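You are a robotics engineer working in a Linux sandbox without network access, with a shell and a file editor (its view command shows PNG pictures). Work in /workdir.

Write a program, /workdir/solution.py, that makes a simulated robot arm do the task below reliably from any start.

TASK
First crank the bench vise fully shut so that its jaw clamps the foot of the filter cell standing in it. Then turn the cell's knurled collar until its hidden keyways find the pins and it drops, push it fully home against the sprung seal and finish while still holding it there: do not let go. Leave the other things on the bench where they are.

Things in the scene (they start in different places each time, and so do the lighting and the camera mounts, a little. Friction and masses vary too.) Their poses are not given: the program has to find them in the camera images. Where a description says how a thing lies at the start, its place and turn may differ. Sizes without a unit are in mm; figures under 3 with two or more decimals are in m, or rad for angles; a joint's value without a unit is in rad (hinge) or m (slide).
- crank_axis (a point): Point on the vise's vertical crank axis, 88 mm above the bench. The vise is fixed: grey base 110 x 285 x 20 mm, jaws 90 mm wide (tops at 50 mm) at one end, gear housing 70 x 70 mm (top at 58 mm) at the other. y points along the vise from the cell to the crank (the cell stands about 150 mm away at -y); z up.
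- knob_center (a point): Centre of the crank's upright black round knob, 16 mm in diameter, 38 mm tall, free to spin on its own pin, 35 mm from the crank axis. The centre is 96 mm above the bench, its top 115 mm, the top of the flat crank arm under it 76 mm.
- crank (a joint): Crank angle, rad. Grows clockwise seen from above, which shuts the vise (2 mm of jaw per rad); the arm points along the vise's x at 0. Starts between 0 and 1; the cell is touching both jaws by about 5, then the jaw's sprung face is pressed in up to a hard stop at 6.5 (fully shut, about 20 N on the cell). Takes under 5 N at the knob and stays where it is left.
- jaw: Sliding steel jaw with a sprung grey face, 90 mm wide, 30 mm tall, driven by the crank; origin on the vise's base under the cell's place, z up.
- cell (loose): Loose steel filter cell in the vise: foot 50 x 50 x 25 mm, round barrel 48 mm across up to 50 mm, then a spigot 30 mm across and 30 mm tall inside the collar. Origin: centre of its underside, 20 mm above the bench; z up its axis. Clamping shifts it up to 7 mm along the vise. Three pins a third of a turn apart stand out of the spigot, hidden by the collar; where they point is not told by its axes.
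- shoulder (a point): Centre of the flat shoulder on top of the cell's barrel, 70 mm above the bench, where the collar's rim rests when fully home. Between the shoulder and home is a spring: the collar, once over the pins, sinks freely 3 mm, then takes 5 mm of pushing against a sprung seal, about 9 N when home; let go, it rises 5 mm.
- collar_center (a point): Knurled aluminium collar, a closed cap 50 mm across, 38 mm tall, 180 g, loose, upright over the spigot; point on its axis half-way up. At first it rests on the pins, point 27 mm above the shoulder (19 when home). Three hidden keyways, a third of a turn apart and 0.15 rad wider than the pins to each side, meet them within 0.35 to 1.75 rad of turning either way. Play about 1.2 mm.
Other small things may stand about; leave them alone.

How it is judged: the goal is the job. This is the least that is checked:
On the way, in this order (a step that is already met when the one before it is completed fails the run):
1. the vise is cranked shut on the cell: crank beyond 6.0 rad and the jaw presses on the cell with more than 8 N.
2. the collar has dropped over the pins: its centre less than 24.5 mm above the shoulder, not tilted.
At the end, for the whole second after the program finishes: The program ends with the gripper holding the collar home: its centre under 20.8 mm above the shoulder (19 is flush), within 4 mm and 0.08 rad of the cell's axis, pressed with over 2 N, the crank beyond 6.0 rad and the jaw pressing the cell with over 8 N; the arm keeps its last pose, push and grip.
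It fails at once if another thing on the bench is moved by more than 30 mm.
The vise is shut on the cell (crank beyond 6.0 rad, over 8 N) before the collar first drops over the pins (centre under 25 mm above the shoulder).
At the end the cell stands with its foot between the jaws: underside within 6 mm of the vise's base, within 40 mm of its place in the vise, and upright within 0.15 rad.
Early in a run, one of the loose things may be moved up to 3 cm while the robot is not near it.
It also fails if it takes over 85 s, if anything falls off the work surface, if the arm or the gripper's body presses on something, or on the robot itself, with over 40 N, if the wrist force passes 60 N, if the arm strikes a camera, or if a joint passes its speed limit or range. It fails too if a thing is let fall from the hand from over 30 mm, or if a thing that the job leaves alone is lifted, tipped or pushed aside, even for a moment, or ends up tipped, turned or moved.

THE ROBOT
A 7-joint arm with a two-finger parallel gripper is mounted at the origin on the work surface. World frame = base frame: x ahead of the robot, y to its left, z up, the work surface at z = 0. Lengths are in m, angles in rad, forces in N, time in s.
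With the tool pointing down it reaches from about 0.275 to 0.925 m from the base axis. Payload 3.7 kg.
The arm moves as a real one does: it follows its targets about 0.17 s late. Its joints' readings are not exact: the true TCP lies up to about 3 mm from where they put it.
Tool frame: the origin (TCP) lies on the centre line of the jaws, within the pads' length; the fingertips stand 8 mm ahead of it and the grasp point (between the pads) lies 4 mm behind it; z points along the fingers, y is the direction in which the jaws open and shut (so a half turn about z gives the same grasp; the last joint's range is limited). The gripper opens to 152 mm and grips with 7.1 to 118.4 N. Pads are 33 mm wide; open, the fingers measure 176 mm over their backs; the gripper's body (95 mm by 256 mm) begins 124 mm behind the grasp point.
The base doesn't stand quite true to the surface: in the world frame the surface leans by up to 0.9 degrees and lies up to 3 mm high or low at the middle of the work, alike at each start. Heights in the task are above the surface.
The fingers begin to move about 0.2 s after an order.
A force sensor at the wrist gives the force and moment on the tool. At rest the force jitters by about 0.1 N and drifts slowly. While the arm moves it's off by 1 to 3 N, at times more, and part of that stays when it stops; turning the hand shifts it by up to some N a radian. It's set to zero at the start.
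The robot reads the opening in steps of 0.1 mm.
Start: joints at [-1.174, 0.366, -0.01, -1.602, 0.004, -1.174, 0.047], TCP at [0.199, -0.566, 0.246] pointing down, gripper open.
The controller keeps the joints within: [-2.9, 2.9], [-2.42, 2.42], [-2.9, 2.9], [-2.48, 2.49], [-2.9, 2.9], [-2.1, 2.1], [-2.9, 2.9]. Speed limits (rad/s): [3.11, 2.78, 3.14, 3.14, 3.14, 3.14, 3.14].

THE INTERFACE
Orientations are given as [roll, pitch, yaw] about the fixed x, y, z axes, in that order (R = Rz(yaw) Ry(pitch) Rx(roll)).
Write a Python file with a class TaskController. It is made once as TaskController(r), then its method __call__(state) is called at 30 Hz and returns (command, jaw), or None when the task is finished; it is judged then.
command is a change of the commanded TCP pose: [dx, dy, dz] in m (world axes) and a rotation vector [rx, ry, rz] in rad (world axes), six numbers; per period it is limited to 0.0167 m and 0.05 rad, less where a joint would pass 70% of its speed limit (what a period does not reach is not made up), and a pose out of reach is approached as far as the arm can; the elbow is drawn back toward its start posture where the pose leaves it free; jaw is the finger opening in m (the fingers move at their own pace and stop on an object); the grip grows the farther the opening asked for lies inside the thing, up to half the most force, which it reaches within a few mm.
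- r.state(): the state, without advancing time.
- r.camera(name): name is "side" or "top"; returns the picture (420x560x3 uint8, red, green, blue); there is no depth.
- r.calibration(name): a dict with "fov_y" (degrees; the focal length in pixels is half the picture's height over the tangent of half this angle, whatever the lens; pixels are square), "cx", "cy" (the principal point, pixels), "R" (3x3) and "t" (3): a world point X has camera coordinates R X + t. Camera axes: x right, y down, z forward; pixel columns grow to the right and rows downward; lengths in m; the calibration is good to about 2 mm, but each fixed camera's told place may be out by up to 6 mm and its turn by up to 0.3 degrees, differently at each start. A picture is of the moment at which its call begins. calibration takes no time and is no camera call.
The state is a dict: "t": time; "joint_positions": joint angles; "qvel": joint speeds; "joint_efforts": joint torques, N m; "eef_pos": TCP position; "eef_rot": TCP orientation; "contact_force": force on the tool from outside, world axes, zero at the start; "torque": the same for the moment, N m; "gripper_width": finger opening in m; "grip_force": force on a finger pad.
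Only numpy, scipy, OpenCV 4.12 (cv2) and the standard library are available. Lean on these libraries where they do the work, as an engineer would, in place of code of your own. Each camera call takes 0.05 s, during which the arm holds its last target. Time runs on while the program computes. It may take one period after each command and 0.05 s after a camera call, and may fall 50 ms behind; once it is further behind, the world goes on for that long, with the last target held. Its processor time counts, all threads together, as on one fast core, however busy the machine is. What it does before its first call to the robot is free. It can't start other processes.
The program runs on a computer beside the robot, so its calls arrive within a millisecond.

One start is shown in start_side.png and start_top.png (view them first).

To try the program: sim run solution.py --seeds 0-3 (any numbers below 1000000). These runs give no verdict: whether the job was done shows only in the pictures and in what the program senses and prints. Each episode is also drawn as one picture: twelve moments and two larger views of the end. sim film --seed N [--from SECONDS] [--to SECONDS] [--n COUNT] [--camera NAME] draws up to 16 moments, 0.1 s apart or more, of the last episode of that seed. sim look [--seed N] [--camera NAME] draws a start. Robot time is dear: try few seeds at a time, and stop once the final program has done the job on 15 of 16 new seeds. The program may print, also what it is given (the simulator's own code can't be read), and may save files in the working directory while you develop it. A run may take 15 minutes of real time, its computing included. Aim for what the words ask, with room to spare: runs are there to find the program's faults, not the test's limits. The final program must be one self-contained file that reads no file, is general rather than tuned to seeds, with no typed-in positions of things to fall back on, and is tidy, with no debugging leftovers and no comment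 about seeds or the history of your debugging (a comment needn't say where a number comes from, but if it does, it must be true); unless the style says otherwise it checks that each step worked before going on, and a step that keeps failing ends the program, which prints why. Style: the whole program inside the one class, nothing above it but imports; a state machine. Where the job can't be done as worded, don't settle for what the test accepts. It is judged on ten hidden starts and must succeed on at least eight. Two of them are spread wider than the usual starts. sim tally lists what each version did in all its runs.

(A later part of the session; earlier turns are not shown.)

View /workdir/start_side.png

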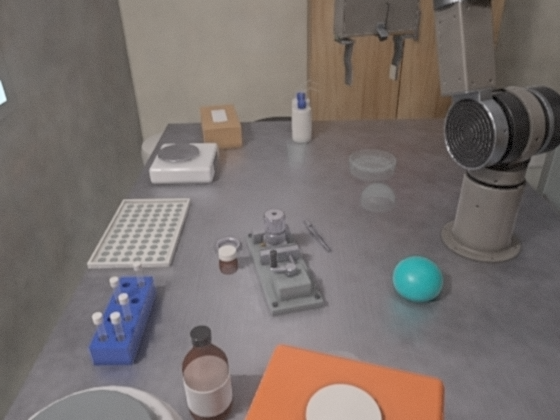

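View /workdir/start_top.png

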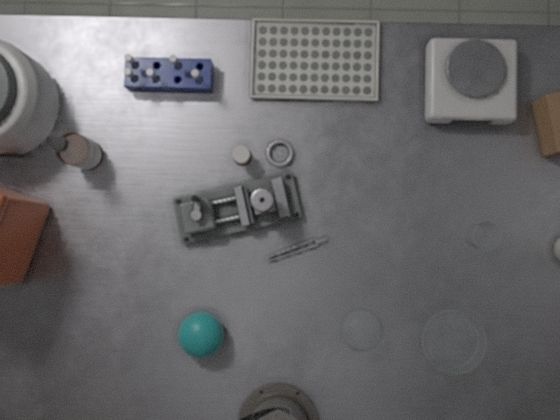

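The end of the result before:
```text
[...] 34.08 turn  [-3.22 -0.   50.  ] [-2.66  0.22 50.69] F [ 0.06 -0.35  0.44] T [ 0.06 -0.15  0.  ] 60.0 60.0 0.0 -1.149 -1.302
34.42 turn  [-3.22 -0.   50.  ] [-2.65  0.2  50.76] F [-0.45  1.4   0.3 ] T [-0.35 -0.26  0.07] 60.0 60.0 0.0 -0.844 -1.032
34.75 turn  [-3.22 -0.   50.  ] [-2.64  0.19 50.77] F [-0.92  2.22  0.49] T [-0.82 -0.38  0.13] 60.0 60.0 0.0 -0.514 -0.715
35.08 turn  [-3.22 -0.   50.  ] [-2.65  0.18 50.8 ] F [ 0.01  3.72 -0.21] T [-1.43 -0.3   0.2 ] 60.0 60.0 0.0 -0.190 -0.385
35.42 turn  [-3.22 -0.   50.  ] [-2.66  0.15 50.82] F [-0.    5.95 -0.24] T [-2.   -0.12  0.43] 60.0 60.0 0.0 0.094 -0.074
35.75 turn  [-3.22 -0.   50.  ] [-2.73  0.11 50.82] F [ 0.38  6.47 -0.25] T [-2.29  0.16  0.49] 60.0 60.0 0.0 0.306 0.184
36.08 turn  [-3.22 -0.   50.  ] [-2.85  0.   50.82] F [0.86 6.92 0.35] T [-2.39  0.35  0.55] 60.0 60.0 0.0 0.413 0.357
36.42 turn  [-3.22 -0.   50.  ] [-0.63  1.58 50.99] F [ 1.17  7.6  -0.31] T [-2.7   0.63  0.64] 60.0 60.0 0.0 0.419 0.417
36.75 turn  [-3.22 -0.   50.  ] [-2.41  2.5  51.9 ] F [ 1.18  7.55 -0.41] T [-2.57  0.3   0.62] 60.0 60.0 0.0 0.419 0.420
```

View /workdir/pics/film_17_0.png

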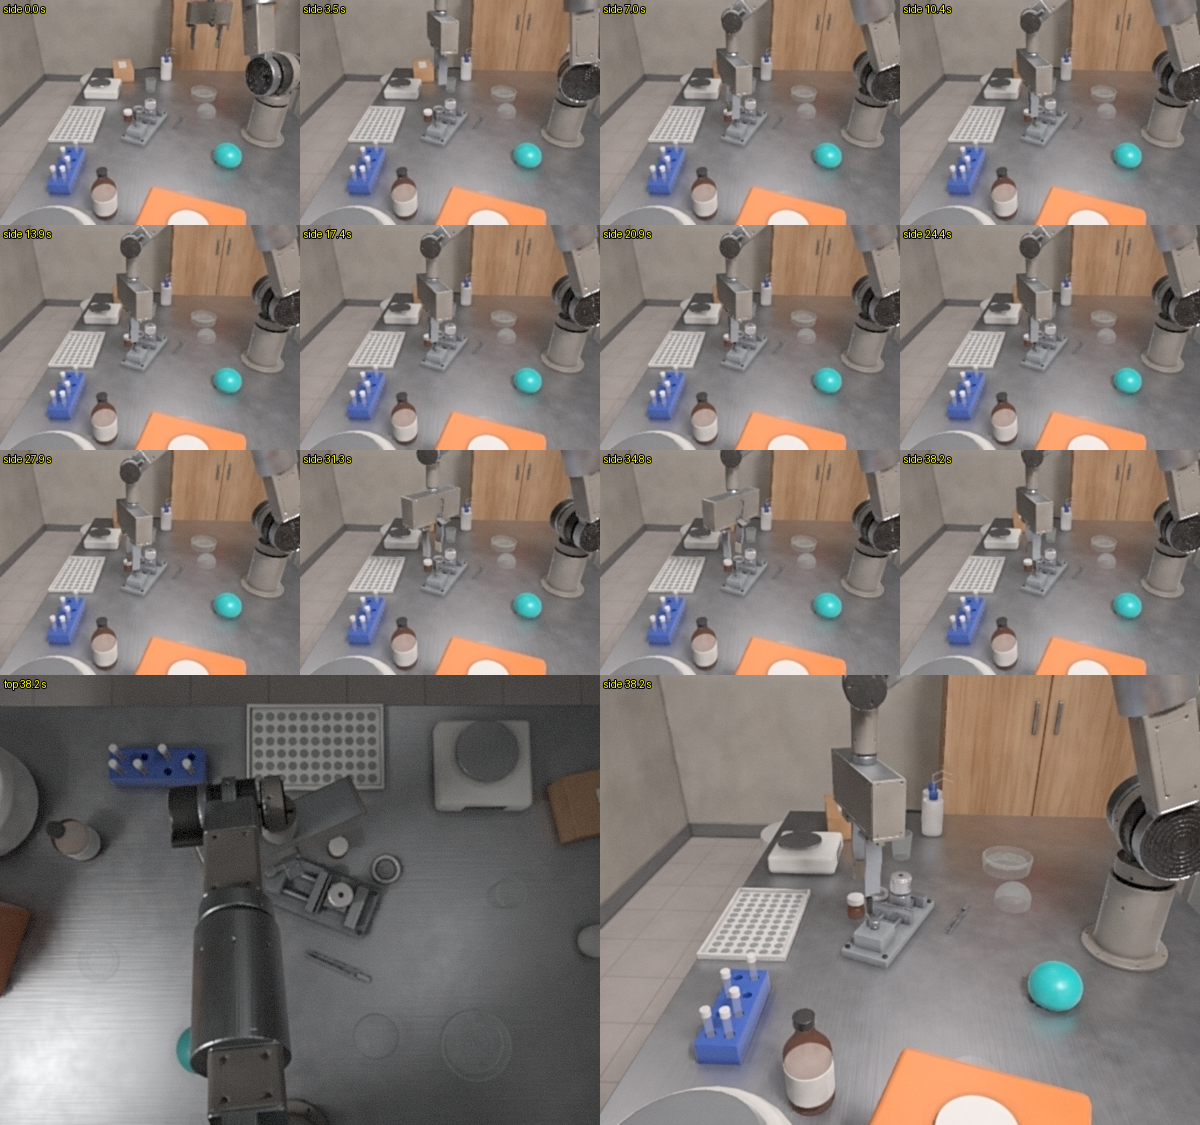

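```bash
cd /workdir; python3 - <<'E'
import pickle,numpy as np
np.set_printoptions(precision=1,suppress=True,linewidth=220)
L=pickle.load(open('logs/exp.pkl','rb'))
q0=[l for l in L if l['t']>9][0]['joint_positions'];print(np.round(q0,3).tolist())
k=np.array([0.58322885,0.00325085,0.103])
for i,l in enumerate(L):
    t=l['t']
    if (3.5<t<7.2 or 16.5<t<20 or 26.7<t<34.5 or t>35.8) and i%3==0 or (20<t<26.7 and i%20==0):print(f"{t:.2f}",(l['p']-k)*1e3,(l['eef_pos']-k)*1e3,'q',(l['joint_positions']-q0)*1e3,'tau',l['joint_efforts'])
E
```

```text
[0.048, 0.474, 0.012, -1.814, -0.007, -0.853, -0.357]
3.52 [-11.8 -17.4 143. ] [-28.7 -40.3 145.4] q [-327.3 -237.4  322.6   33.5  -80.3 -279.7  135.8] tau [18.2 -3.3  8.8 34.8 -5.4 -2.5 -0.8]
3.62 [ -6.3  -9.4 143. ] [-19.8 -28.4 144.3] q [-303.6 -220.7  323.1   53.3  -84.8 -286.3  125.7] tau [18.2 -9.6  7.5 34.8 -5.3 -2.5 -0.8]
3.72 [ -2.5  -3.7 143. ] [-12.4 -17.5 143.7] q [-282.6 -207.1  323.1   70.1  -88.  -291.9  116.1] tau [ 17.9 -11.5  -1.1  34.7  -5.3  -2.5  -0.8]
3.82 [ -0.4  -0.6 143. ] [ -6.5  -7.4 143.5] q [-263.9 -196.9  322.9   83.8  -89.7 -296.2  107.4] tau [ 16.6 -12.  -14.4  34.3  -5.5  -2.6  -0.8]
3.92 [ -0.    0.  142.8] [ -2.6  -1.7 143.5] q [-248.  -189.6  316.3   94.3  -90.  -299.3  100.2] tau [ 15.8 -12.6 -13.7  34.   -5.3  -2.5  -0.8]
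4.02 [ -0.    0.  139.8] [ -0.7  -0.5 143.6] q [-235.  -185.   304.6  101.1  -90.  -301.1   94.4] tau [ 16.6 -11.6 -12.2  33.6  -3.8  -2.4  -0.8]
4.12 [ -0.    0.  133.7] [ -0.4  -1.4 143. ] q [-224.2 -182.1  291.5  104.   -90.  -301.1   90.1] tau [ 17.9  -5.3 -11.5  32.7  -1.3  -0.5  -0.8]
4.22 [ -0.   0. 125.] [ -1.2  -2.8 140.7] q [-214.1 -178.2  278.3  104.   -90.  -299.6   87. ] tau [ 18.5  -2.  -11.2  22.2   1.7   3.5  -0.8]
4.32 [ -0.    0.  114.1] [  3.3  -2.9 137. ] q [-204.  -172.   265.3  103.7  -89.2 -284.1   84.8] tau [ 19.   -1.5 -11.2   2.7   3.3   2.5  -0.8]
4.42 [ -0.    0.  101.6] [  4.   -1.8 128. ] q [-193.7 -163.4  252.6   94.2  -85.7 -263.4   83.2] tau [ 18.4  -2.  -11.7   5.2   3.    2.8  -0.8]
4.52 [-0.  0. 88.] [  2.3  -1.3 115.8] q [-183.3 -152.6  239.8   78.9  -83.9 -239.7   82. ] tau [ 18.3  -3.7 -11.7   6.5   3.    2.9  -0.8]
4.62 [-0.   0.  73.9] [  1.3  -1.  102.5] q [-173.  -140.1  227.2   63.1  -83.  -212.5   81.3] tau [ 18.3  -4.7 -11.7   6.3   3.    2.9  -0.8]
4.72 [-0.   0.  59.6] [ 0.8 -0.8 88.6] q [-162.9 -126.3  214.7   47.6  -82.7 -183.3   80.9] tau [ 18.2  -5.7 -11.8   6.1   3.    2.8  -0.8]
4.82 [-0.   0.  45.8] [ 0.5 -0.6 74.3] q [-153.1 -111.3  202.6   32.4  -82.7 -153.    80.6] tau [ 18.1  -7.1 -11.8   6.1   2.9   2.8  -0.8]
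4.92 [-0.   0.  32.9] [ 0.3 -0.5 60.2] q [-143.6  -95.7  190.9   18.2  -82.7 -123.    80.3] tau [ 18.   -9.  -11.9   5.8   2.7   2.8  -0.8]
5.02 [-0.   0.  21.5] [ 0.2 -0.4 46.4] q [-134.6  -79.8  179.6    5.2  -82.7  -93.8   79.9] tau [ 17.9 -11.2 -11.9   5.8   2.6   2.7  -0.8]
5.12 [-0.  0. 12.] [ 0.1 -0.5 33.7] q [-126.1  -64.5  168.8   -6.2  -82.7  -66.8   79.1] tau [ 17.8 -13.8 -11.9   5.7   2.8   2.7  -0.8]
5.22 [-0.   0.   4.9] [ 0.1 -0.7 22.5] q [-118.2  -50.4  158.6  -15.5  -82.7  -43.    78.1] tau [ 17.7 -16.5 -12.    5.7   3.6   2.6  -0.8]
5.32 [-0.   0.   0.8] [-0.  -0.6 13.2] q [-110.9  -38.3  149.2  -22.5  -81.1  -23.4   76.5] tau [ 17.6 -19.4 -11.9   5.7   3.    2.5  -0.8]
5.42 [-0.  0. -0.] [-0.2 -0.5  6.3] q [-104.2  -29.1  140.7  -27.1  -78.8   -9.1   74.4] tau [ 17.4 -22.4 -11.9   5.8   3.2   2.5  -0.8]
5.52 [-0.  0. -0.] [-0.2 -0.5  2.5] q [-98.4 -23.5 133.  -29.  -76.1  -1.1  71.7] tau [ 17.4 -23.4 -11.9   5.8   3.2   2.4  -0.8]
5.62 [-0.  0. -0.] [-0.2 -0.5  1.2] q [-93.2 -21.1 126.  -29.  -72.9   2.1  68.5] tau [ 17.5 -18.9 -12.1   7.5   3.2   2.4  -0.8]
5.72 [-0.  0. -0.] [-0.8 -0.6  0.7] q [-88.4 -20.2 119.5 -29.  -69.5   3.1  65.2] tau [ 17.5 -15.8 -12.1  11.3   3.2   2.4  -0.8]
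5.82 [-0.  0. -0.] [-1.6 -0.6  0.3] q [-83.8 -19.3 113.3 -29.  -66.    3.3  61.9] tau [ 17.5 -15.3 -12.1  16.5   3.2   2.5  -0.8]
5.92 [-0.  0. -0.] [-2.6 -0.6 -0.3] q [-79.3 -18.2 107.4 -29.  -62.6   3.4  58.7] tau [ 17.5 -15.8 -12.2  22.8   3.2   2.4  -0.8]
6.02 [-0.  0. -0.] [-3.5 -0.7 -0.9] q [-75.1 -17.2 101.7 -29.  -59.4   3.3  55.6] tau [ 17.5 -16.1 -12.2  30.4   3.2   2.3  -0.8]
6.12 [-0.  0. -0.] [-3.5 -0.7 -1. ] q [-70.9 -16.2  96.1 -27.8 -56.3   3.3  52.7] tau [ 17.4 -16.4 -12.2  31.5   3.2   2.2  -0.8]
6.22 [-0.  0. -0.] [-1.9 -0.6 -0.3] q [-67.  -15.3  90.9 -24.3 -53.3   3.3  49.8] tau [ 17.5 -16.1 -12.3  30.2   3.2   2.1  -0.8]
6.32 [-0.  0. -0.] [-0.9 -0.5  0.2] q [-63.2 -14.5  85.7 -21.6 -50.4   3.3  47. ] tau [ 17.4 -16.1 -12.4  30.4   3.2   2.   -0.8]
6.42 [-0.  0. -0.] [-0.3 -0.5  0.4] q [-59.5 -13.7  80.8 -19.8 -47.5   3.3  44.3] tau [ 17.4 -16.2 -12.4  30.5   3.2   1.8  -0.8]
6.52 [-0.  0. -0.] [-0.  -0.5  0.5] q [-56.  -13.   76.  -18.3 -44.8   3.3  41.8] tau [ 17.4 -16.2 -12.4  30.5   3.2   1.6  -0.8]
6.62 [-0.  0. -0.] [ 0.2 -0.5  0.6] q [-52.6 -12.2  71.4 -17.  -42.1   3.3  39.3] tau [ 17.4 -16.3 -12.4  30.6   3.2   1.3  -0.8]
6.72 [-0.  0. -0.] [ 0.3 -0.4  0.6] q [-49.3 -11.5  67.  -15.8 -39.6   3.3  36.8] tau [ 17.4 -16.3 -12.5  30.6   3.2   1.   -0.8]
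6.82 [-0.  0. -0.] [ 0.4 -0.5  0.7] q [-46.2 -10.8  62.8 -14.7 -37.1   3.3  34.6] tau [ 17.4 -16.4 -12.5  30.6   3.2   0.7  -0.8]
6.92 [-0.  0. -0.] [ 0.5 -0.4  0.7] q [-43.2 -10.2  58.7 -13.7 -34.7   3.4  32.3] tau [ 17.3 -16.4 -12.5  30.6   3.2   0.4  -0.8]
7.02 [-0.  0. -0.] [ 0.6 -0.5  0.7] q [-40.2  -9.5  54.7 -12.8 -32.5   3.4  30.2] tau [ 17.3 -16.4 -12.5  30.6   3.2   0.1  -0.8]
7.12 [-0.  0. -0.] [ 0.6 -0.4  0.7] q [-37.4  -8.9  50.9 -11.9 -30.2   3.3  28.1] tau [ 17.3 -16.5 -12.6  30.6   3.2  -0.3  -0.8]
16.52 [-1.2  2.7 -0. ] [-0.8  1.9  0.7] q [ 39.2   7.6 -48.1   8.4  29.2  -0.6 -22.6] tau [ 18.  -18.5 -13.3  36.3   2.8  -1.9  -0.1]
16.62 [-1.2  2.7 -0. ] [-0.9  1.8  0.7] q [ 39.2   7.6 -48.2   8.4  29.4  -0.7 -22.5] tau [ 18.5 -18.6 -13.5  36.2   2.9  -2.   -0. ]
16.72 [-1.2  2.7 -0. ] [-0.9  1.9  0.7] q [ 39.3   7.6 -48.2   8.4  29.4  -0.6 -22.5] tau [ 19.  -18.7 -13.5  36.1   2.9  -2.1   0. ]
16.82 [-1.2  2.6 -0. ] [-0.8  1.9  0.7] q [ 39.2   7.6 -48.1   8.4  29.3  -0.6 -22.5] tau [ 19.6 -18.6 -13.5  36.1   2.9  -2.2   0. ]
16.92 [-1.1  2.6 -0. ] [-0.9  1.9  0.7] q [ 39.2   7.6 -48.1   8.4  29.4  -0.7 -22.5] tau [ 20.3 -18.5 -13.7  36.1   3.   -2.4   0. ]
17.02 [-1.1  2.5 -0. ] [-0.8  1.8  0.7] q [ 39.2   7.6 -48.2   8.4  29.3  -0.6 -22.6] tau [ 20.9 -18.2 -13.9  36.3   3.1  -2.5   0. ]
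17.12 [-1.1  2.5 -0. ] [-0.8  1.9  0.7] q [ 39.2   7.6 -48.1   8.4  29.3  -0.6 -22.6] tau [ 21.5 -17.8 -14.2  36.4   3.2  -2.6  -0. ]
17.22 [-1.1  2.5 -0. ] [-0.8  1.8  0.7] q [ 39.2   7.6 -48.2   8.4  29.3  -0.6 -22.6] tau [ 22.1 -17.3 -14.6  36.7   3.3  -2.8  -0.1]
17.32 [-1.1  2.4 -0. ] [-0.8  1.9  0.8] q [ 39.5   7.5 -48.2   8.4  29.2  -0.6 -22.6] tau [ 18.7 -16.7 -14.9  37.    3.5  -2.9  -0.1]
17.42 [-1.   2.3 -0. ] [-0.9  1.8  0.6] q [ 40.1   7.9 -49.    8.5  29.3  -0.5 -22.6] tau [ 17.7 -23.5 -12.7  37.1   3.7  -3.1  -0.2]
17.52 [-1.   2.2 -0. ] [-0.9  1.8  0.6] q [ 40.3   8.6 -49.2   9.6  29.3  -1.9 -22.5] tau [ 17.5 -24.4 -12.6  34.3   3.9  -2.3  -0.4]
17.62 [-0.9  2.1 -0. ] [-0.8  1.8  0.6] q [ 40.3   8.7 -49.2   9.7  29.3  -2.  -22.6] tau [ 16.2 -24.6 -12.3  34.2   4.1  -2.2  -0.6]
17.72 [-0.9  2.  -0. ] [-0.8  1.8  0.6] q [ 40.3   8.7 -49.2   9.7  29.3  -2.  -22.6] tau [ 14.7 -26.  -12.1  33.7   4.3  -2.1  -0.8]
17.82 [-0.8  1.9 -0. ] [-0.8  1.9  0.6] q [ 40.3   8.7 -49.3   9.7  29.8  -2.  -23.2] tau [ 13.1 -27.3 -11.9  33.4   4.   -2.   -0.7]
17.92 [-0.7  1.7 -0. ] [-0.8  2.   0.6] q [ 40.3   8.6 -49.2   9.7  29.8  -2.  -23.6] tau [ 10.9 -28.1 -11.8  33.3   4.1  -1.9  -0.8]
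18.02 [-0.7  1.5 -0. ] [-0.8  1.9  0.6] q [ 40.2   8.7 -49.2   9.7  29.8  -2.  -24.1] tau [  8.3 -28.5 -11.7  33.4   4.2  -1.8  -0.8]
18.12 [-0.6  1.3 -0. ] [-0.8  1.9  0.6] q [ 40.3   8.7 -49.3   9.7  29.8  -2.  -24.5] tau [  5.4 -28.7 -11.6  33.7   4.3  -1.7  -0.7]
18.22 [-0.5  1.1 -0. ] [-0.8  1.9  0.6] q [ 40.3   8.6 -49.2   9.7  29.8  -2.  -24.9] tau [  2.  -28.5 -11.6  34.3   4.4  -1.7  -0.8]
18.32 [-0.4  0.9 -0. ] [-0.8  1.9  0.6] q [ 40.3   8.7 -49.3   9.7  29.8  -2.  -25.2] tau [ -1.7 -27.9 -11.6  35.1   4.6  -1.7  -0.8]
18.42 [-0.3  0.7 -0. ] [-0.8  1.9  0.6] q [ 40.3   8.7 -49.3   9.7  29.8  -2.  -25.7] tau [ -5.9 -27.1 -11.6  36.    4.7  -1.8  -0.8]
18.52 [-0.2  0.5 -0. ] [-0.8  1.9  0.6] q [ 40.2   8.7 -49.2   9.7  29.8  -2.  -26. ] tau [-10.4 -26.  -11.7  37.2   4.9  -1.8  -0.8]
18.62 [-0.1  0.3 -0. ] [-0.4  2.2  0.8] q [ 40.3   8.7 -49.2  10.4  30.6  -2.  -26.4] tau [-15.3 -24.6 -11.8  35.8   4.1  -1.8  -0.8]
18.72 [-0.   0.1 -0. ] [-0.3  2.3  0.8] q [ 40.3   8.7 -49.3  10.5  30.8  -2.  -26.8] tau [-16.8 -23.7 -11.9  36.6   4.1  -1.9  -0.7]
18.82 [ 0.  -0.1 -0. ] [-0.3  2.3  0.8] q [ 40.3   8.7 -49.3  10.6  30.9  -2.1 -27.1] tau [-18.  -22.8 -11.9  36.9   4.1  -2.   -0.8]
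18.92 [ 0.1 -0.3 -0. ] [-0.2  2.3  0.8] q [ 40.2   8.7 -49.3  10.7  31.   -2.1 -27.6] tau [-19.2 -21.9 -12.   37.2   4.   -2.   -0.7]
19.02 [ 0.2 -0.5 -0. ] [-0.2  2.2  0.8] q [ 39.5   8.8 -49.2  10.9  31.8  -2.1 -27.9] tau [-16.7 -19.7 -12.2  37.8   2.9  -2.1  -0.8]
19.12 [ 0.2 -0.4 -0. ] [-0.1  1.9  0.6] q [ 38.4   9.1 -49.1  11.2  32.9  -2.2 -28.1] tau [-18.8 -25.5 -12.5  37.7   1.7  -2.2  -0.8]
19.22 [ 0.1 -0.1 -0. ] [-0.1  1.7  0.5] q [ 37.7   9.8 -49.   12.   33.4  -3.3 -28.3] tau [-20.6 -26.  -12.8  36.2   0.7  -1.6  -0.8]
19.32 [-0.1  0.2 -0. ] [-0.1  1.7  0.5] q [ 37.6   9.9 -49.   12.2  33.6  -3.5 -28.3] tau [-20.1 -25.6 -12.9  36.1   0.7  -1.5  -0.8]
19.42 [-0.2  0.5 -0. ] [-0.1  1.7  0.5] q [ 37.6   9.9 -49.   12.2  33.6  -3.5 -28.2] tau [-18.1 -26.7 -13.1  35.4   0.7  -1.5  -0.6]
19.52 [-0.4  0.8 -0. ] [-0.1  1.7  0.5] q [ 37.6   9.9 -49.   12.2  33.6  -3.5 -28.3] tau [-16.1 -27.9 -13.2  34.6   0.7  -1.4  -0.4]
19.62 [-0.5  1.2 -0. ] [-0.1  1.7  0.5] q [ 37.6   9.9 -49.   12.2  33.6  -3.5 -28.2] tau [-14.1 -29.1 -13.3  33.8   0.8  -1.3  -0.2]
19.72 [-0.7  1.5 -0. ] [-0.1  1.7  0.5] q [ 37.6   9.9 -49.   12.2  33.6  -3.5 -28.3] tau [-12.1 -30.3 -13.4  33.    0.8  -1.2   0. ]
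19.82 [-0.8  1.8 -0. ] [-0.1  1.7  0.5] q [ 37.6   9.9 -49.   12.2  33.5  -3.5 -28.2] tau [-10.2 -31.5 -13.6  32.2   0.8  -1.1   0.2]
19.92 [-0.9  2.1 -0. ] [-0.1  1.7  0.5] q [ 37.6   9.9 -49.   12.2  33.6  -3.5 -28.3] tau [ -8.2 -32.7 -13.7  31.4   0.8  -1.1   0.4]
20.42 [-0.9  2.  -0. ] [-0.1  1.7  0.5] q [ 37.6   9.9 -49.   12.2  33.5  -3.5 -27.2] tau [ -6.2 -34.  -14.2  30.    0.9  -0.9   0.5]
21.08 [-0.9  2.  -0. ] [-0.1  1.7  0.5] q [ 37.6   9.9 -49.   12.2  33.6  -3.5 -27.1] tau [ -6.  -33.3 -14.6  30.6   1.   -0.9   0.3]
21.75 [-1.3  2.9 -0. ] [-0.1  1.7  0.5] q [ 37.6   9.9 -49.   12.2  33.6  -3.5 -27.1] tau [ -0.1 -36.7 -15.2  28.4   1.1  -0.7   0.8]
22.42 [-1.3  2.9  0.3] [-0.1  1.7  0.5] q [ 37.6   9.9 -49.   12.2  33.6  -3.5 -27.2] tau [  0.2 -36.5 -15.6  28.5   1.2  -0.7   0.8]
23.08 [-1.3  2.9  1. ] [-0.1  1.7  0.5] q [ 37.6   9.9 -49.   12.2  33.5  -3.5 -27.2] tau [  0.5 -44.2 -15.8  30.6   1.2  -1.9   0.8]
23.75 [-1.3  2.9 -0. ] [-0.1  1.7  0.5] q [ 37.6   9.9 -49.   12.2  33.5  -3.5 -27.2] tau [  0.7 -36.9 -16.   28.9   1.3  -1.    0.8]
24.42 [-1.3  2.9 -0. ] [-0.1  1.7  0.5] q [ 37.6   9.9 -49.   12.2  33.6  -3.4 -27.2] tau [  0.9 -36.1 -16.2  28.6   1.3  -0.7   0.7]
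25.08 [-2.2  2.5 -0. ] [-0.1  1.7  0.5] q [ 37.6   9.9 -49.   12.2  33.6  -3.5 -27.2] tau [  0.2 -43.8 -17.4  23.5   1.5  -0.2   0.4]
25.75 [-1.5  2.8 -0. ] [-0.1  1.7  0.5] q [ 37.6   9.9 -49.   12.2  33.5  -3.5 -27.2] tau [  0.4 -43.7 -17.6  23.5   1.6  -0.2   0.4]
26.42 [-1.3  2.9 -0. ] [-0.1  1.7  0.5] q [ 37.6   9.9 -49.   12.2  33.6  -3.5 -27.2] tau [  1.3 -35.9 -16.7  28.7   1.4  -0.7   0.7]
26.72 [-1.3  2.9 -0. ] [-0.1  1.7  0.5] q [ 37.6   9.9 -49.   12.1  33.5  -3.5 -27.2] tau [  1.4 -35.9 -16.7  28.7   1.4  -0.7   0.7]
26.82 [-1.3  2.9 -0. ] [-0.1  1.7  0.5] q [ 37.6   9.9 -49.   12.2  33.5  -3.5 -27.2] tau [  1.4 -35.9 -16.7  28.7   1.4  -0.7   0.7]
26.92 [-1.3  2.9 -0. ] [-0.1  1.7  0.5] q [ 37.6   9.9 -49.   12.1  33.5  -3.4 -27.2] tau [  1.4 -35.9 -16.7  28.7   1.5  -0.7   0.7]
27.02 [-1.3  2.9 -0. ] [-0.1  1.7  0.5] q [ 37.6   9.9 -49.   12.2  33.6  -3.5 -27.2] tau [  1.4 -35.9 -16.7  28.7   1.4  -0.7   0.7]
27.12 [-1.3  2.9 -0. ] [0.2 0.8 0.8] q [ 37.4   9.7 -50.2  12.5  33.2  -3.2 -26.6] tau [  5.7 -39.  -13.2  26.4   1.   -0.4   0.8]
27.22 [-1.3  2.9 -0. ] [0.  0.3 0.8] q [ 37.5   9.8 -51.1  12.4  33.3  -3.3 -25.5] tau [ 12.1 -43.6 -13.   22.8   0.4   0.1   0.8]
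27.32 [-1.3  2.9 -0. ] [0.  0.2 0.8] q [ 37.5   9.8 -51.2  12.4  33.3  -3.3 -24.8] tau [ 18.5 -48.3 -13.2  19.3  -0.3   0.6   0.8]
27.42 [-1.3  2.9 -0. ] [-0.   0.5  0.8] q [ 37.9   9.8 -51.2  12.4  33.3  -3.3 -24.3] tau [ 18.8 -53.  -13.2  15.8  -0.9   1.1   0.8]
27.52 [-1.3  2.9 -0. ] [-0.   1.4  0.8] q [ 39.5   9.8 -51.2  12.4  33.3  -3.3 -24.1] tau [ 16.9 -57.7 -13.2  12.3  -1.6   1.6   0.8]
27.62 [-1.3  2.9 -0. ] [-0.   2.3  0.8] q [ 41.    9.8 -51.2  12.4  33.3  -3.3 -23.9] tau [ 16.7 -62.4 -13.2   8.8  -2.2   2.1   0.8]
27.72 [-1.3  2.9 -0. ] [-0.   2.8  0.8] q [ 41.9   9.8 -51.2  12.4  33.2  -3.3 -23.7] tau [ 16.7 -67.  -13.2   5.2  -2.9   2.6   0.8]
27.82 [-1.3  2.9  0.2] [-0.   3.1  0.8] q [ 42.4   9.8 -51.2  12.4  33.3  -3.3 -23.7] tau [ 16.8 -71.7 -13.2   1.7  -3.5   3.1   0.8]
27.92 [-1.3  2.9  2.4] [-0.6  3.2  0.3] q [ 42.6   9.8 -51.2  10.8  33.3  -1.9 -23.6] tau [ 16.9 -78.6 -13.2   5.3  -4.2   2.4   0.8]
28.02 [-1.3  2.9  6.9] [-1.   3.1  0.1] q [ 42.6   9.8 -51.2  10.2  33.3  -1.9 -23.5] tau [ 17.  -99.8 -13.3   6.8  -4.9   0.8   0.8]
28.12 [-1.3  2.9 13. ] [-0.6  3.2  1.4] q [ 42.6   7.4 -51.2  10.2  33.3  -2.2 -23.3] tau [  17.  -102.1  -13.3   14.7   -5.9   -3.1    0.8]
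28.22 [-1.3  2.9 20. ] [-3.4  2.6  5.2] q [ 42.6   1.  -51.2  10.1  31.4 -12.5 -22.9] tau [ 17.  -97.  -13.4  29.3  -4.9  -2.6   0.8]
28.32 [-1.3  2.9 27.5] [-5.6  2.4 11.1] q [ 42.6  -7.3 -51.2  13.2  30.6 -27.1 -22.4] tau [ 17.  -93.9 -13.3  34.   -5.2  -2.4   0.8]
28.42 [-1.3  2.9 34.8] [-3.8  2.4 19.4] q [ 42.6 -16.3 -51.2  22.2  29.6 -42.1 -21.8] tau [ 16.9 -91.3 -13.1  31.6  -5.   -2.6   0.8]
28.52 [-1.3  2.9 41.2] [-2.4  2.4 27.6] q [ 42.6 -25.1 -51.2  31.4  28.9 -57.9 -21.2] tau [ 16.7 -89.3 -12.8  31.5  -5.1  -2.6   0.8]
28.62 [-1.3  2.9 46.3] [-1.7  2.4 35.1] q [ 42.6 -33.2 -51.2  39.5  28.1 -73.1 -20.6] tau [ 16.2 -87.7 -12.1  31.7  -5.1  -2.5   0.8]
28.72 [-1.3  2.9 49.4] [-1.4  2.4 41.6] q [ 42.6 -40.2 -51.2  46.3  27.5 -86.5 -20.1] tau [ 15.6 -85.8 -11.3  31.7  -5.1  -2.5   0.8]
28.82 [-1.3  2.9 50. ] [-1.2  2.3 46.5] q [ 42.6 -45.4 -51.2  51.6  27.  -96.7 -19.7] tau [ 14.9 -83.8 -10.4  31.5  -5.1  -2.4   0.8]
28.92 [-1.3  2.9 50. ] [-1.2  2.2 49.4] q [  42.6  -48.4  -51.2   54.6   26.7 -102.8  -19.4] tau [ 14.1 -82.9  -9.3  31.4  -5.1  -2.4   0.8]
29.02 [-1.3  2.9 50. ] [-1.3  2.2 50.3] q [  42.6  -49.3  -51.2   55.8   26.5 -105.2  -19.2] tau [ 13.2 -85.9  -8.2  31.8  -5.1  -2.4   0.8]
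29.12 [-1.3  2.9 50. ] [-1.4  2.2 50.4] q [  42.6  -49.4  -51.2   56.1   26.4 -106.1  -19.2] tau [ 12.2 -87.2  -7.   32.1  -5.1  -2.4   0.8]
29.22 [-1.3  2.9 50. ] [-1.4  2.2 50.5] q [  42.6  -49.4  -51.2   56.2   26.3 -106.3  -19.1] tau [ 11.1 -87.9  -5.7  32.1  -5.1  -2.4   0.8]
29.32 [-1.3  2.9 50. ] [-1.4  2.1 50.5] q [  42.6  -49.4  -51.2   56.3   26.3 -106.4  -19. ] tau [  9.9 -88.9  -4.3  32.1  -5.1  -2.4   0.8]
29.42 [-1.3  2.9 50. ] [-1.4  2.1 50.5] q [  42.6  -49.4  -51.2   56.3   26.2 -106.4  -19. ] tau [  8.6 -90.1  -2.8  32.1  -5.1  -2.4   0.8]
29.52 [-1.3  2.9 50. ] [-1.4  2.1 50.5] q [  42.6  -49.4  -51.2   56.3   26.2 -106.4  -18.9] tau [  7.2 -91.3  -1.2  32.1  -5.1  -2.4   0.8]
29.62 [-1.3  2.9 50. ] [-1.4  2.1 50.5] q [  42.6  -49.3  -51.2   56.3   26.1 -106.5  -18.6] tau [  6.6 -92.2  -0.   32.2  -5.1  -2.4   0.8]
29.72 [-1.3  2.9 50. ] [-1.4  2.1 50.5] q [  42.6  -49.4  -51.2   56.3   26.1 -106.4  -14.8] tau [ 11.4 -90.7  -2.9  33.1  -4.5  -2.4   0.8]
29.82 [-1.3  2.9 50. ] [-1.4  2.1 50.5] q [  42.6  -49.3  -51.2   56.3   26.1 -106.5   -3.3] tau [ 21.1 -85.3 -12.8  34.6  -2.8  -2.5   0.8]
29.92 [-1.3  2.9 50. ] [-0.4  2.3 51.4] q [  45.5  -49.4  -53.8   58.2   26.1 -106.4   17.8] tau [ 19.1 -74.9 -16.6  32.    0.4  -2.7   0.9]
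30.02 [-1.3  2.9 50. ] [ 0.2  0.8 52.5] q [  51.1  -49.4  -61.9   60.    26.2 -106.4   48.5] tau [ 18.8 -61.7 -14.6  32.4   3.8  -2.9   0.9]
30.12 [-1.3  2.9 50. ] [ 0.2  0.7 53.5] q [  57.9  -49.4  -71.5   61.9   31.1 -107.3   88.3] tau [ 19.  -47.7 -15.1  32.5   3.1  -2.3   0.9]
30.22 [-1.3  2.9 50. ] [ 0.3  0.8 54.8] q [  65.9  -49.4  -82.2   64.2   36.7 -108.2  136.7] tau [ 19.  -31.2 -15.6  32.6   3.2  -2.4   0.9]
30.32 [-1.3  2.9 50. ] [ 0.7  1.  56.3] q [  75.   -49.4  -94.6   67.    43.1 -108.8  192.9] tau [ 19.  -12.6 -15.8  32.6   3.2  -2.4   0.9]
30.42 [-1.3  2.9 50. ] [ 1.   1.1 57.6] q [  85.1  -48.6 -108.3   70.1   50.3 -109.5  256.2] tau [ 18.9  -8.5 -15.9  32.4   3.2  -2.4   1. ]
30.52 [-1.3  2.9 50. ] [ 1.   1.1 57.6] q [  95.7  -45.5 -123.    73.3   58.2 -110.3  325.7] tau [ 18.9 -12.8 -16.2  32.6   3.2  -2.3   1. ]
30.62 [-1.3  2.9 50. ] [ 0.9  1.1 57.5] q [ 107.1  -41.9 -138.7   76.7   66.5 -111.3  400.8] tau [ 18.9 -13.8 -16.5  32.7   3.2  -2.4   1. ]
30.72 [-1.3  2.9 50. ] [ 0.9  1.2 57.4] q [ 118.9  -38.  -155.    80.3   75.4 -112.3  480.5] tau [ 18.8 -13.8 -16.6  32.7   3.2  -2.4   1. ]
30.82 [-1.3  2.9 50. ] [ 0.9  1.2 57.4] q [ 130.8  -34.  -171.7   84.    84.6 -113.5  564. ] tau [ 18.7 -13.8 -16.8  32.6   3.2  -2.3   1. ]
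30.92 [-1.3  2.9 50. ] [ 0.9  1.2 57.4] q [ 142.9  -29.9 -188.6   87.7   94.1 -114.7  650.7] tau [ 18.6 -14.  -17.   32.6   3.2  -2.4   1. ]
31.02 [-1.3  2.9 50. ] [ 0.8  1.2 57.3] q [ 154.9  -25.6 -205.7   91.5  103.7 -116.   739.7] tau [ 18.5 -14.2 -17.1  32.6   3.2  -2.3   1. ]
31.12 [-1.3  2.9 50. ] [ 0.8  1.3 57.3] q [ 166.8  -21.3 -222.5   95.2  113.4 -117.5  830.1] tau [ 18.4 -14.4 -17.2  32.6   3.2  -2.4   1. ]
31.22 [-1.3  2.9 50. ] [ 0.7  1.3 57.3] q [ 178.2  -17.  -239.    98.9  123.  -119.   921.3] tau [ 18.2 -14.6 -17.3  32.5   3.2  -2.4   1. ]
31.32 [-1.3  2.9 50. ] [ 0.7  1.3 57.3] q [ 189.3  -12.6 -255.   102.5  132.4 -120.5 1012.4] tau [ 18.1 -14.9 -17.3  32.5   3.2  -2.4   1. ]
31.42 [-1.3  2.9 50. ] [ 0.7  1.3 57.2] q [ 199.7   -8.4 -270.2  105.8  141.4 -122.  1102.6] tau [ 17.9 -15.2 -17.3  32.5   3.2  -2.4   1. ]
31.52 [-1.3  2.9 50. ] [ 0.7  1.3 57.2] q [ 209.5   -4.4 -284.6  109.   150.1 -123.5 1191.1] tau [ 17.7 -15.5 -17.3  32.4   3.1  -2.4   1. ]
31.62 [-1.3  2.9 50. ] [ 0.7  1.3 57.2] q [ 218.5   -0.6 -297.7  111.9  158.1 -124.9 1277.2] tau [ 17.5 -15.8 -17.2  32.4   3.1  -2.4   1. ]
31.72 [-1.3  2.9 50. ] [ 0.6  1.3 57.2] q [ 226.5    2.9 -309.6  114.6  165.5 -126.3 1360.1] tau [ 17.3 -16.1 -17.1  32.3   3.1  -2.3   1. ]
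31.82 [-1.3  2.9 50. ] [ 0.6  1.3 57.1] q [ 233.5    6.1 -320.1  117.   172.  -127.5 1439. ] tau [ 17.1 -16.4 -16.9  32.3   3.1  -2.4   1. ]
31.92 [-1.3  2.9 50. ] [ 0.6  1.3 57.1] q [ 239.4    8.8 -329.   119.   177.6 -128.6 1513.1] tau [ 16.8 -16.7 -16.8  32.2   3.1  -2.4   0.9]
32.02 [-1.3  2.9 50. ] [ 0.6  1.3 57.1] q [ 244.    11.  -336.1  120.6  182.  -129.6 1581.6] tau [ 16.6 -17.  -16.5  32.2   3.1  -2.4   0.9]
32.12 [-1.3  2.9 50. ] [ 0.6  1.3 57.1] q [ 247.5   12.6 -341.2  121.7  185.2 -130.3 1643.8] tau [ 16.3 -17.3 -16.2  32.2   3.   -2.3   0.9]
32.22 [-1.3  2.9 50. ] [ 0.6  1.2 57.1] q [ 249.4   13.6 -344.3  122.5  187.1 -130.7 1698.8] tau [ 16.1 -17.6 -15.9  32.1   3.   -2.3   0.9]
32.32 [-1.3  2.9 50. ] [ 0.5  1.2 57.1] q [ 249.9   13.9 -345.2  122.7  187.6 -130.9 1745.9] tau [ 15.  -18.2 -15.1  32.    2.9  -2.3   0.9]
32.42 [-1.3  2.9 50. ] [ 0.5  1.2 57.1] q [ 249.9   13.9 -345.2  122.7  187.6 -130.9 1784.1] tau [  5.6 -25.2  -7.5  30.6   1.7  -2.2   0.8]
32.52 [-1.3  2.9 50. ] [ 0.6  1.2 57.1] q [ 250.    13.8 -345.2  122.7  187.6 -130.9 1812.9] tau [-11.3 -21.7   7.   27.   -0.   -1.8   0.8]
32.62 [-1.3  2.9 50. ] [ 0.8  3.6 56.5] q [ 248.8   13.8 -340.1  122.7  187.6 -130.9 1831.4] tau [-21.9 -16.9   7.4  20.7  -3.4  -1.1   0.8]
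32.72 [-1.3  2.9 50. ] [ 1.4  6.1 55.3] q [ 243.1   13.8 -329.1  122.7  185.3 -130.9 1842.1] tau [-20.9 -19.5   4.6  12.3  -5.5  -0.1   0.8]
32.82 [-1.3  2.9 50. ] [ 2.   5.6 54.3] q [ 235.1   13.8 -318.1  122.7  177.8 -130.8 1849.2] tau [-18.8 -28.4   4.8   3.5  -5.3   1.1   0.8]
32.92 [-1.3  2.9 50. ] [ 0.2  4.3 52.2] q [ 226.8   13.9 -308.1  119.1  171.1 -130.9 1855. ] tau [-17.8 -43.5   5.1   5.8  -5.2   2.6   0.8]
33.02 [-1.3  2.9 50. ] [-1.3  3.2 49.9] q [ 219.3   13.8 -298.7  114.8  164.9 -129.2 1860. ] tau [-17.6 -64.6   5.3   6.4  -5.2   2.5   0.8]
33.12 [-1.3  2.9 50. ] [-1.8  2.5 48. ] q [ 212.5   13.9 -289.7  111.7  159.1 -126.7 1864.7] tau [-17.6 -91.5   5.3   6.1  -5.2   2.4   0.8]
33.22 [-1.3  2.9 50. ] [-2.2  2.2 47. ] q [ 206.3   12.7 -281.   109.   153.7 -125.1 1869.2] tau [-17.6 -99.7   5.    6.4  -5.2   2.5   0.8]
33.32 [-1.3  2.9 50. ] [-2.   2.2 48.1] q [ 200.6    8.3 -272.6  106.9  148.5 -123.9 1873.2] tau [-18.1 -92.2   5.6   6.   -5.2   2.5   0.8]
33.42 [-1.3  2.9 50. ] [-1.6  2.2 49.4] q [ 194.7    3.5 -264.   104.9  143.  -122.8 1874.3] tau [-19.1 -89.3   6.6   5.8  -5.2   2.5   0.4]
33.52 [-1.3  2.9 50. ] [-1.4  2.3 50.2] q [ 187.8   -0.8 -253.6  102.4  136.6 -121.6 1869.4] tau [-19.6 -89.7   7.2   5.8  -5.3   2.5  -0.8]
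33.62 [-1.3  2.9 50. ] [-1.3  2.4 50.5] q [ 179.2   -4.8 -240.9   99.6  129.1 -120.3 1851.5] tau [-19.8 -90.7   7.6   5.9  -5.3   2.5  -0.9]
33.72 [-1.3  2.9 50. ] [-1.3  2.4 50.6] q [ 169.    -8.9 -226.2   96.2  120.4 -119.  1824.3] tau [-19.8 -91.    7.8   5.9  -5.3   2.5  -0.9]
33.82 [-1.3  2.9 50. ] [-1.3  2.4 50.7] q [ 157.6  -13.1 -209.8   92.6  110.9 -117.6 1788.6] tau [-19.8 -90.8   8.2   5.9  -5.3   2.5  -0.9]
33.92 [-1.3  2.9 50. ] [-1.3  2.4 50.7] q [ 145.   -17.7 -191.9   88.6  100.6 -116.1 1744.2] tau [-19.8 -90.7   8.5   5.9  -5.3   2.5  -0.9]
34.02 [-1.3  2.9 50. ] [-1.3  2.4 50.7] q [ 131.5  -22.3 -172.8   84.3   89.7 -114.7 1691.7] tau [-19.8 -90.4   8.8   5.9  -5.3   2.5  -0.9]
34.12 [-1.3  2.9 50. ] [-1.3  2.3 50.7] q [ 117.1  -27.2 -152.6   79.8   78.5 -113.2 1631.9] tau [-19.8 -90.1   9.    5.9  -5.3   2.5  -0.9]
34.22 [-1.3  2.9 50. ] [-1.3  2.3 50.7] q [ 102.2  -32.  -131.7   75.    67.1 -111.8 1565.5] tau [-19.7 -89.8   9.2   5.9  -5.3   2.5  -1. ]
34.32 [-1.3  2.9 50. ] [-1.3  2.3 50.7] q [  86.7  -36.9 -110.3   70.2   55.5 -110.5 1493.4] tau [-19.6 -89.4   9.4   5.9  -5.3   2.5  -1. ]
34.42 [-1.3  2.9 50. ] [-1.3  2.3 50.8] q [  71.   -41.6  -88.5   65.3   44.1 -109.2 1416.2] tau [-19.6 -89.2   9.6   5.9  -5.3   2.5  -1. ]
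35.82 [-1.3  2.9 50. ] [-1.2  2.5 50.8] q [-101.1  -82.   141.9   14.1  -64.8 -101.3  260.5] tau [-16.8 -86.    8.7   6.2  -5.1   2.5  -0.9]
35.92 [-1.3  2.9 50. ] [-1.2  2.5 50.8] q [-105.1  -82.8  147.2   13.   -67.  -101.2  206. ] tau [-16.5 -85.9   8.4   6.3  -5.1   2.5  -0.9]
36.02 [-1.3  2.9 50. ] [-1.2  2.5 50.8] q [-107.5  -83.1  150.3   12.4  -68.3 -101.2  159.8] tau [-16.2 -85.8   8.    6.3  -5.1   2.5  -0.9]
36.12 [-1.3  2.9 50. ] [-1.1  2.6 50.8] q [-108.2  -83.3  151.2   12.3  -68.5 -101.2  122.7] tau [-15.3 -85.5   7.3   6.5  -5.    2.5  -0.8]
36.22 [-1.3  2.9 50. ] [-1.2  2.6 50.8] q [-108.2  -83.3  151.2   12.3  -68.5 -101.2   95.1] tau [ -3.1 -81.4  -1.7   8.3  -4.    2.4  -0.8]
36.32 [-1.3  2.9 50. ] [-1.2  2.5 50.9] q [-108.2  -83.3  151.    12.3  -68.5 -101.2   78.2] tau [ 17.8 -73.9 -15.6  12.   -1.6   2.4  -0.8]
36.42 [-1.3  2.9 50. ] [-1.7 -0.1 51. ] q [-106.   -83.3  144.6   12.3  -68.5 -101.2   69.4] tau [ 20.9 -64.  -12.8  17.3   1.9   2.3  -0.8]
36.52 [-1.3  2.9 50. ] [-2.7 -1.4 51.1] q [-100.1  -83.3  135.3   12.3  -66.4 -101.3   64.3] tau [ 19.5 -51.9 -11.   23.9   3.3   2.2  -0.8]
36.62 [-1.3  2.9 50. ] [-3.7 -0.4 51. ] q [ -93.1  -83.3  127.3   12.3  -61.1 -101.2   60.6] tau [ 17.8 -37.5 -11.6  31.9   3.1   2.1  -0.8]
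36.72 [-1.3  2.9 50. ] [-3.8  0.9 51.5] q [ -86.3  -83.3  120.2   13.5  -56.8 -101.3   57.6] tau [ 17.1 -21.  -11.9  33.3   3.1   2.   -0.8]
36.82 [-1.3  2.9 50. ] [-2.2  1.7 52.8] q [ -80.3  -83.3  113.7   17.2  -53.3 -101.2   54.8] tau [ 17.1  -4.  -12.   32.    3.1   1.9  -0.8]
```

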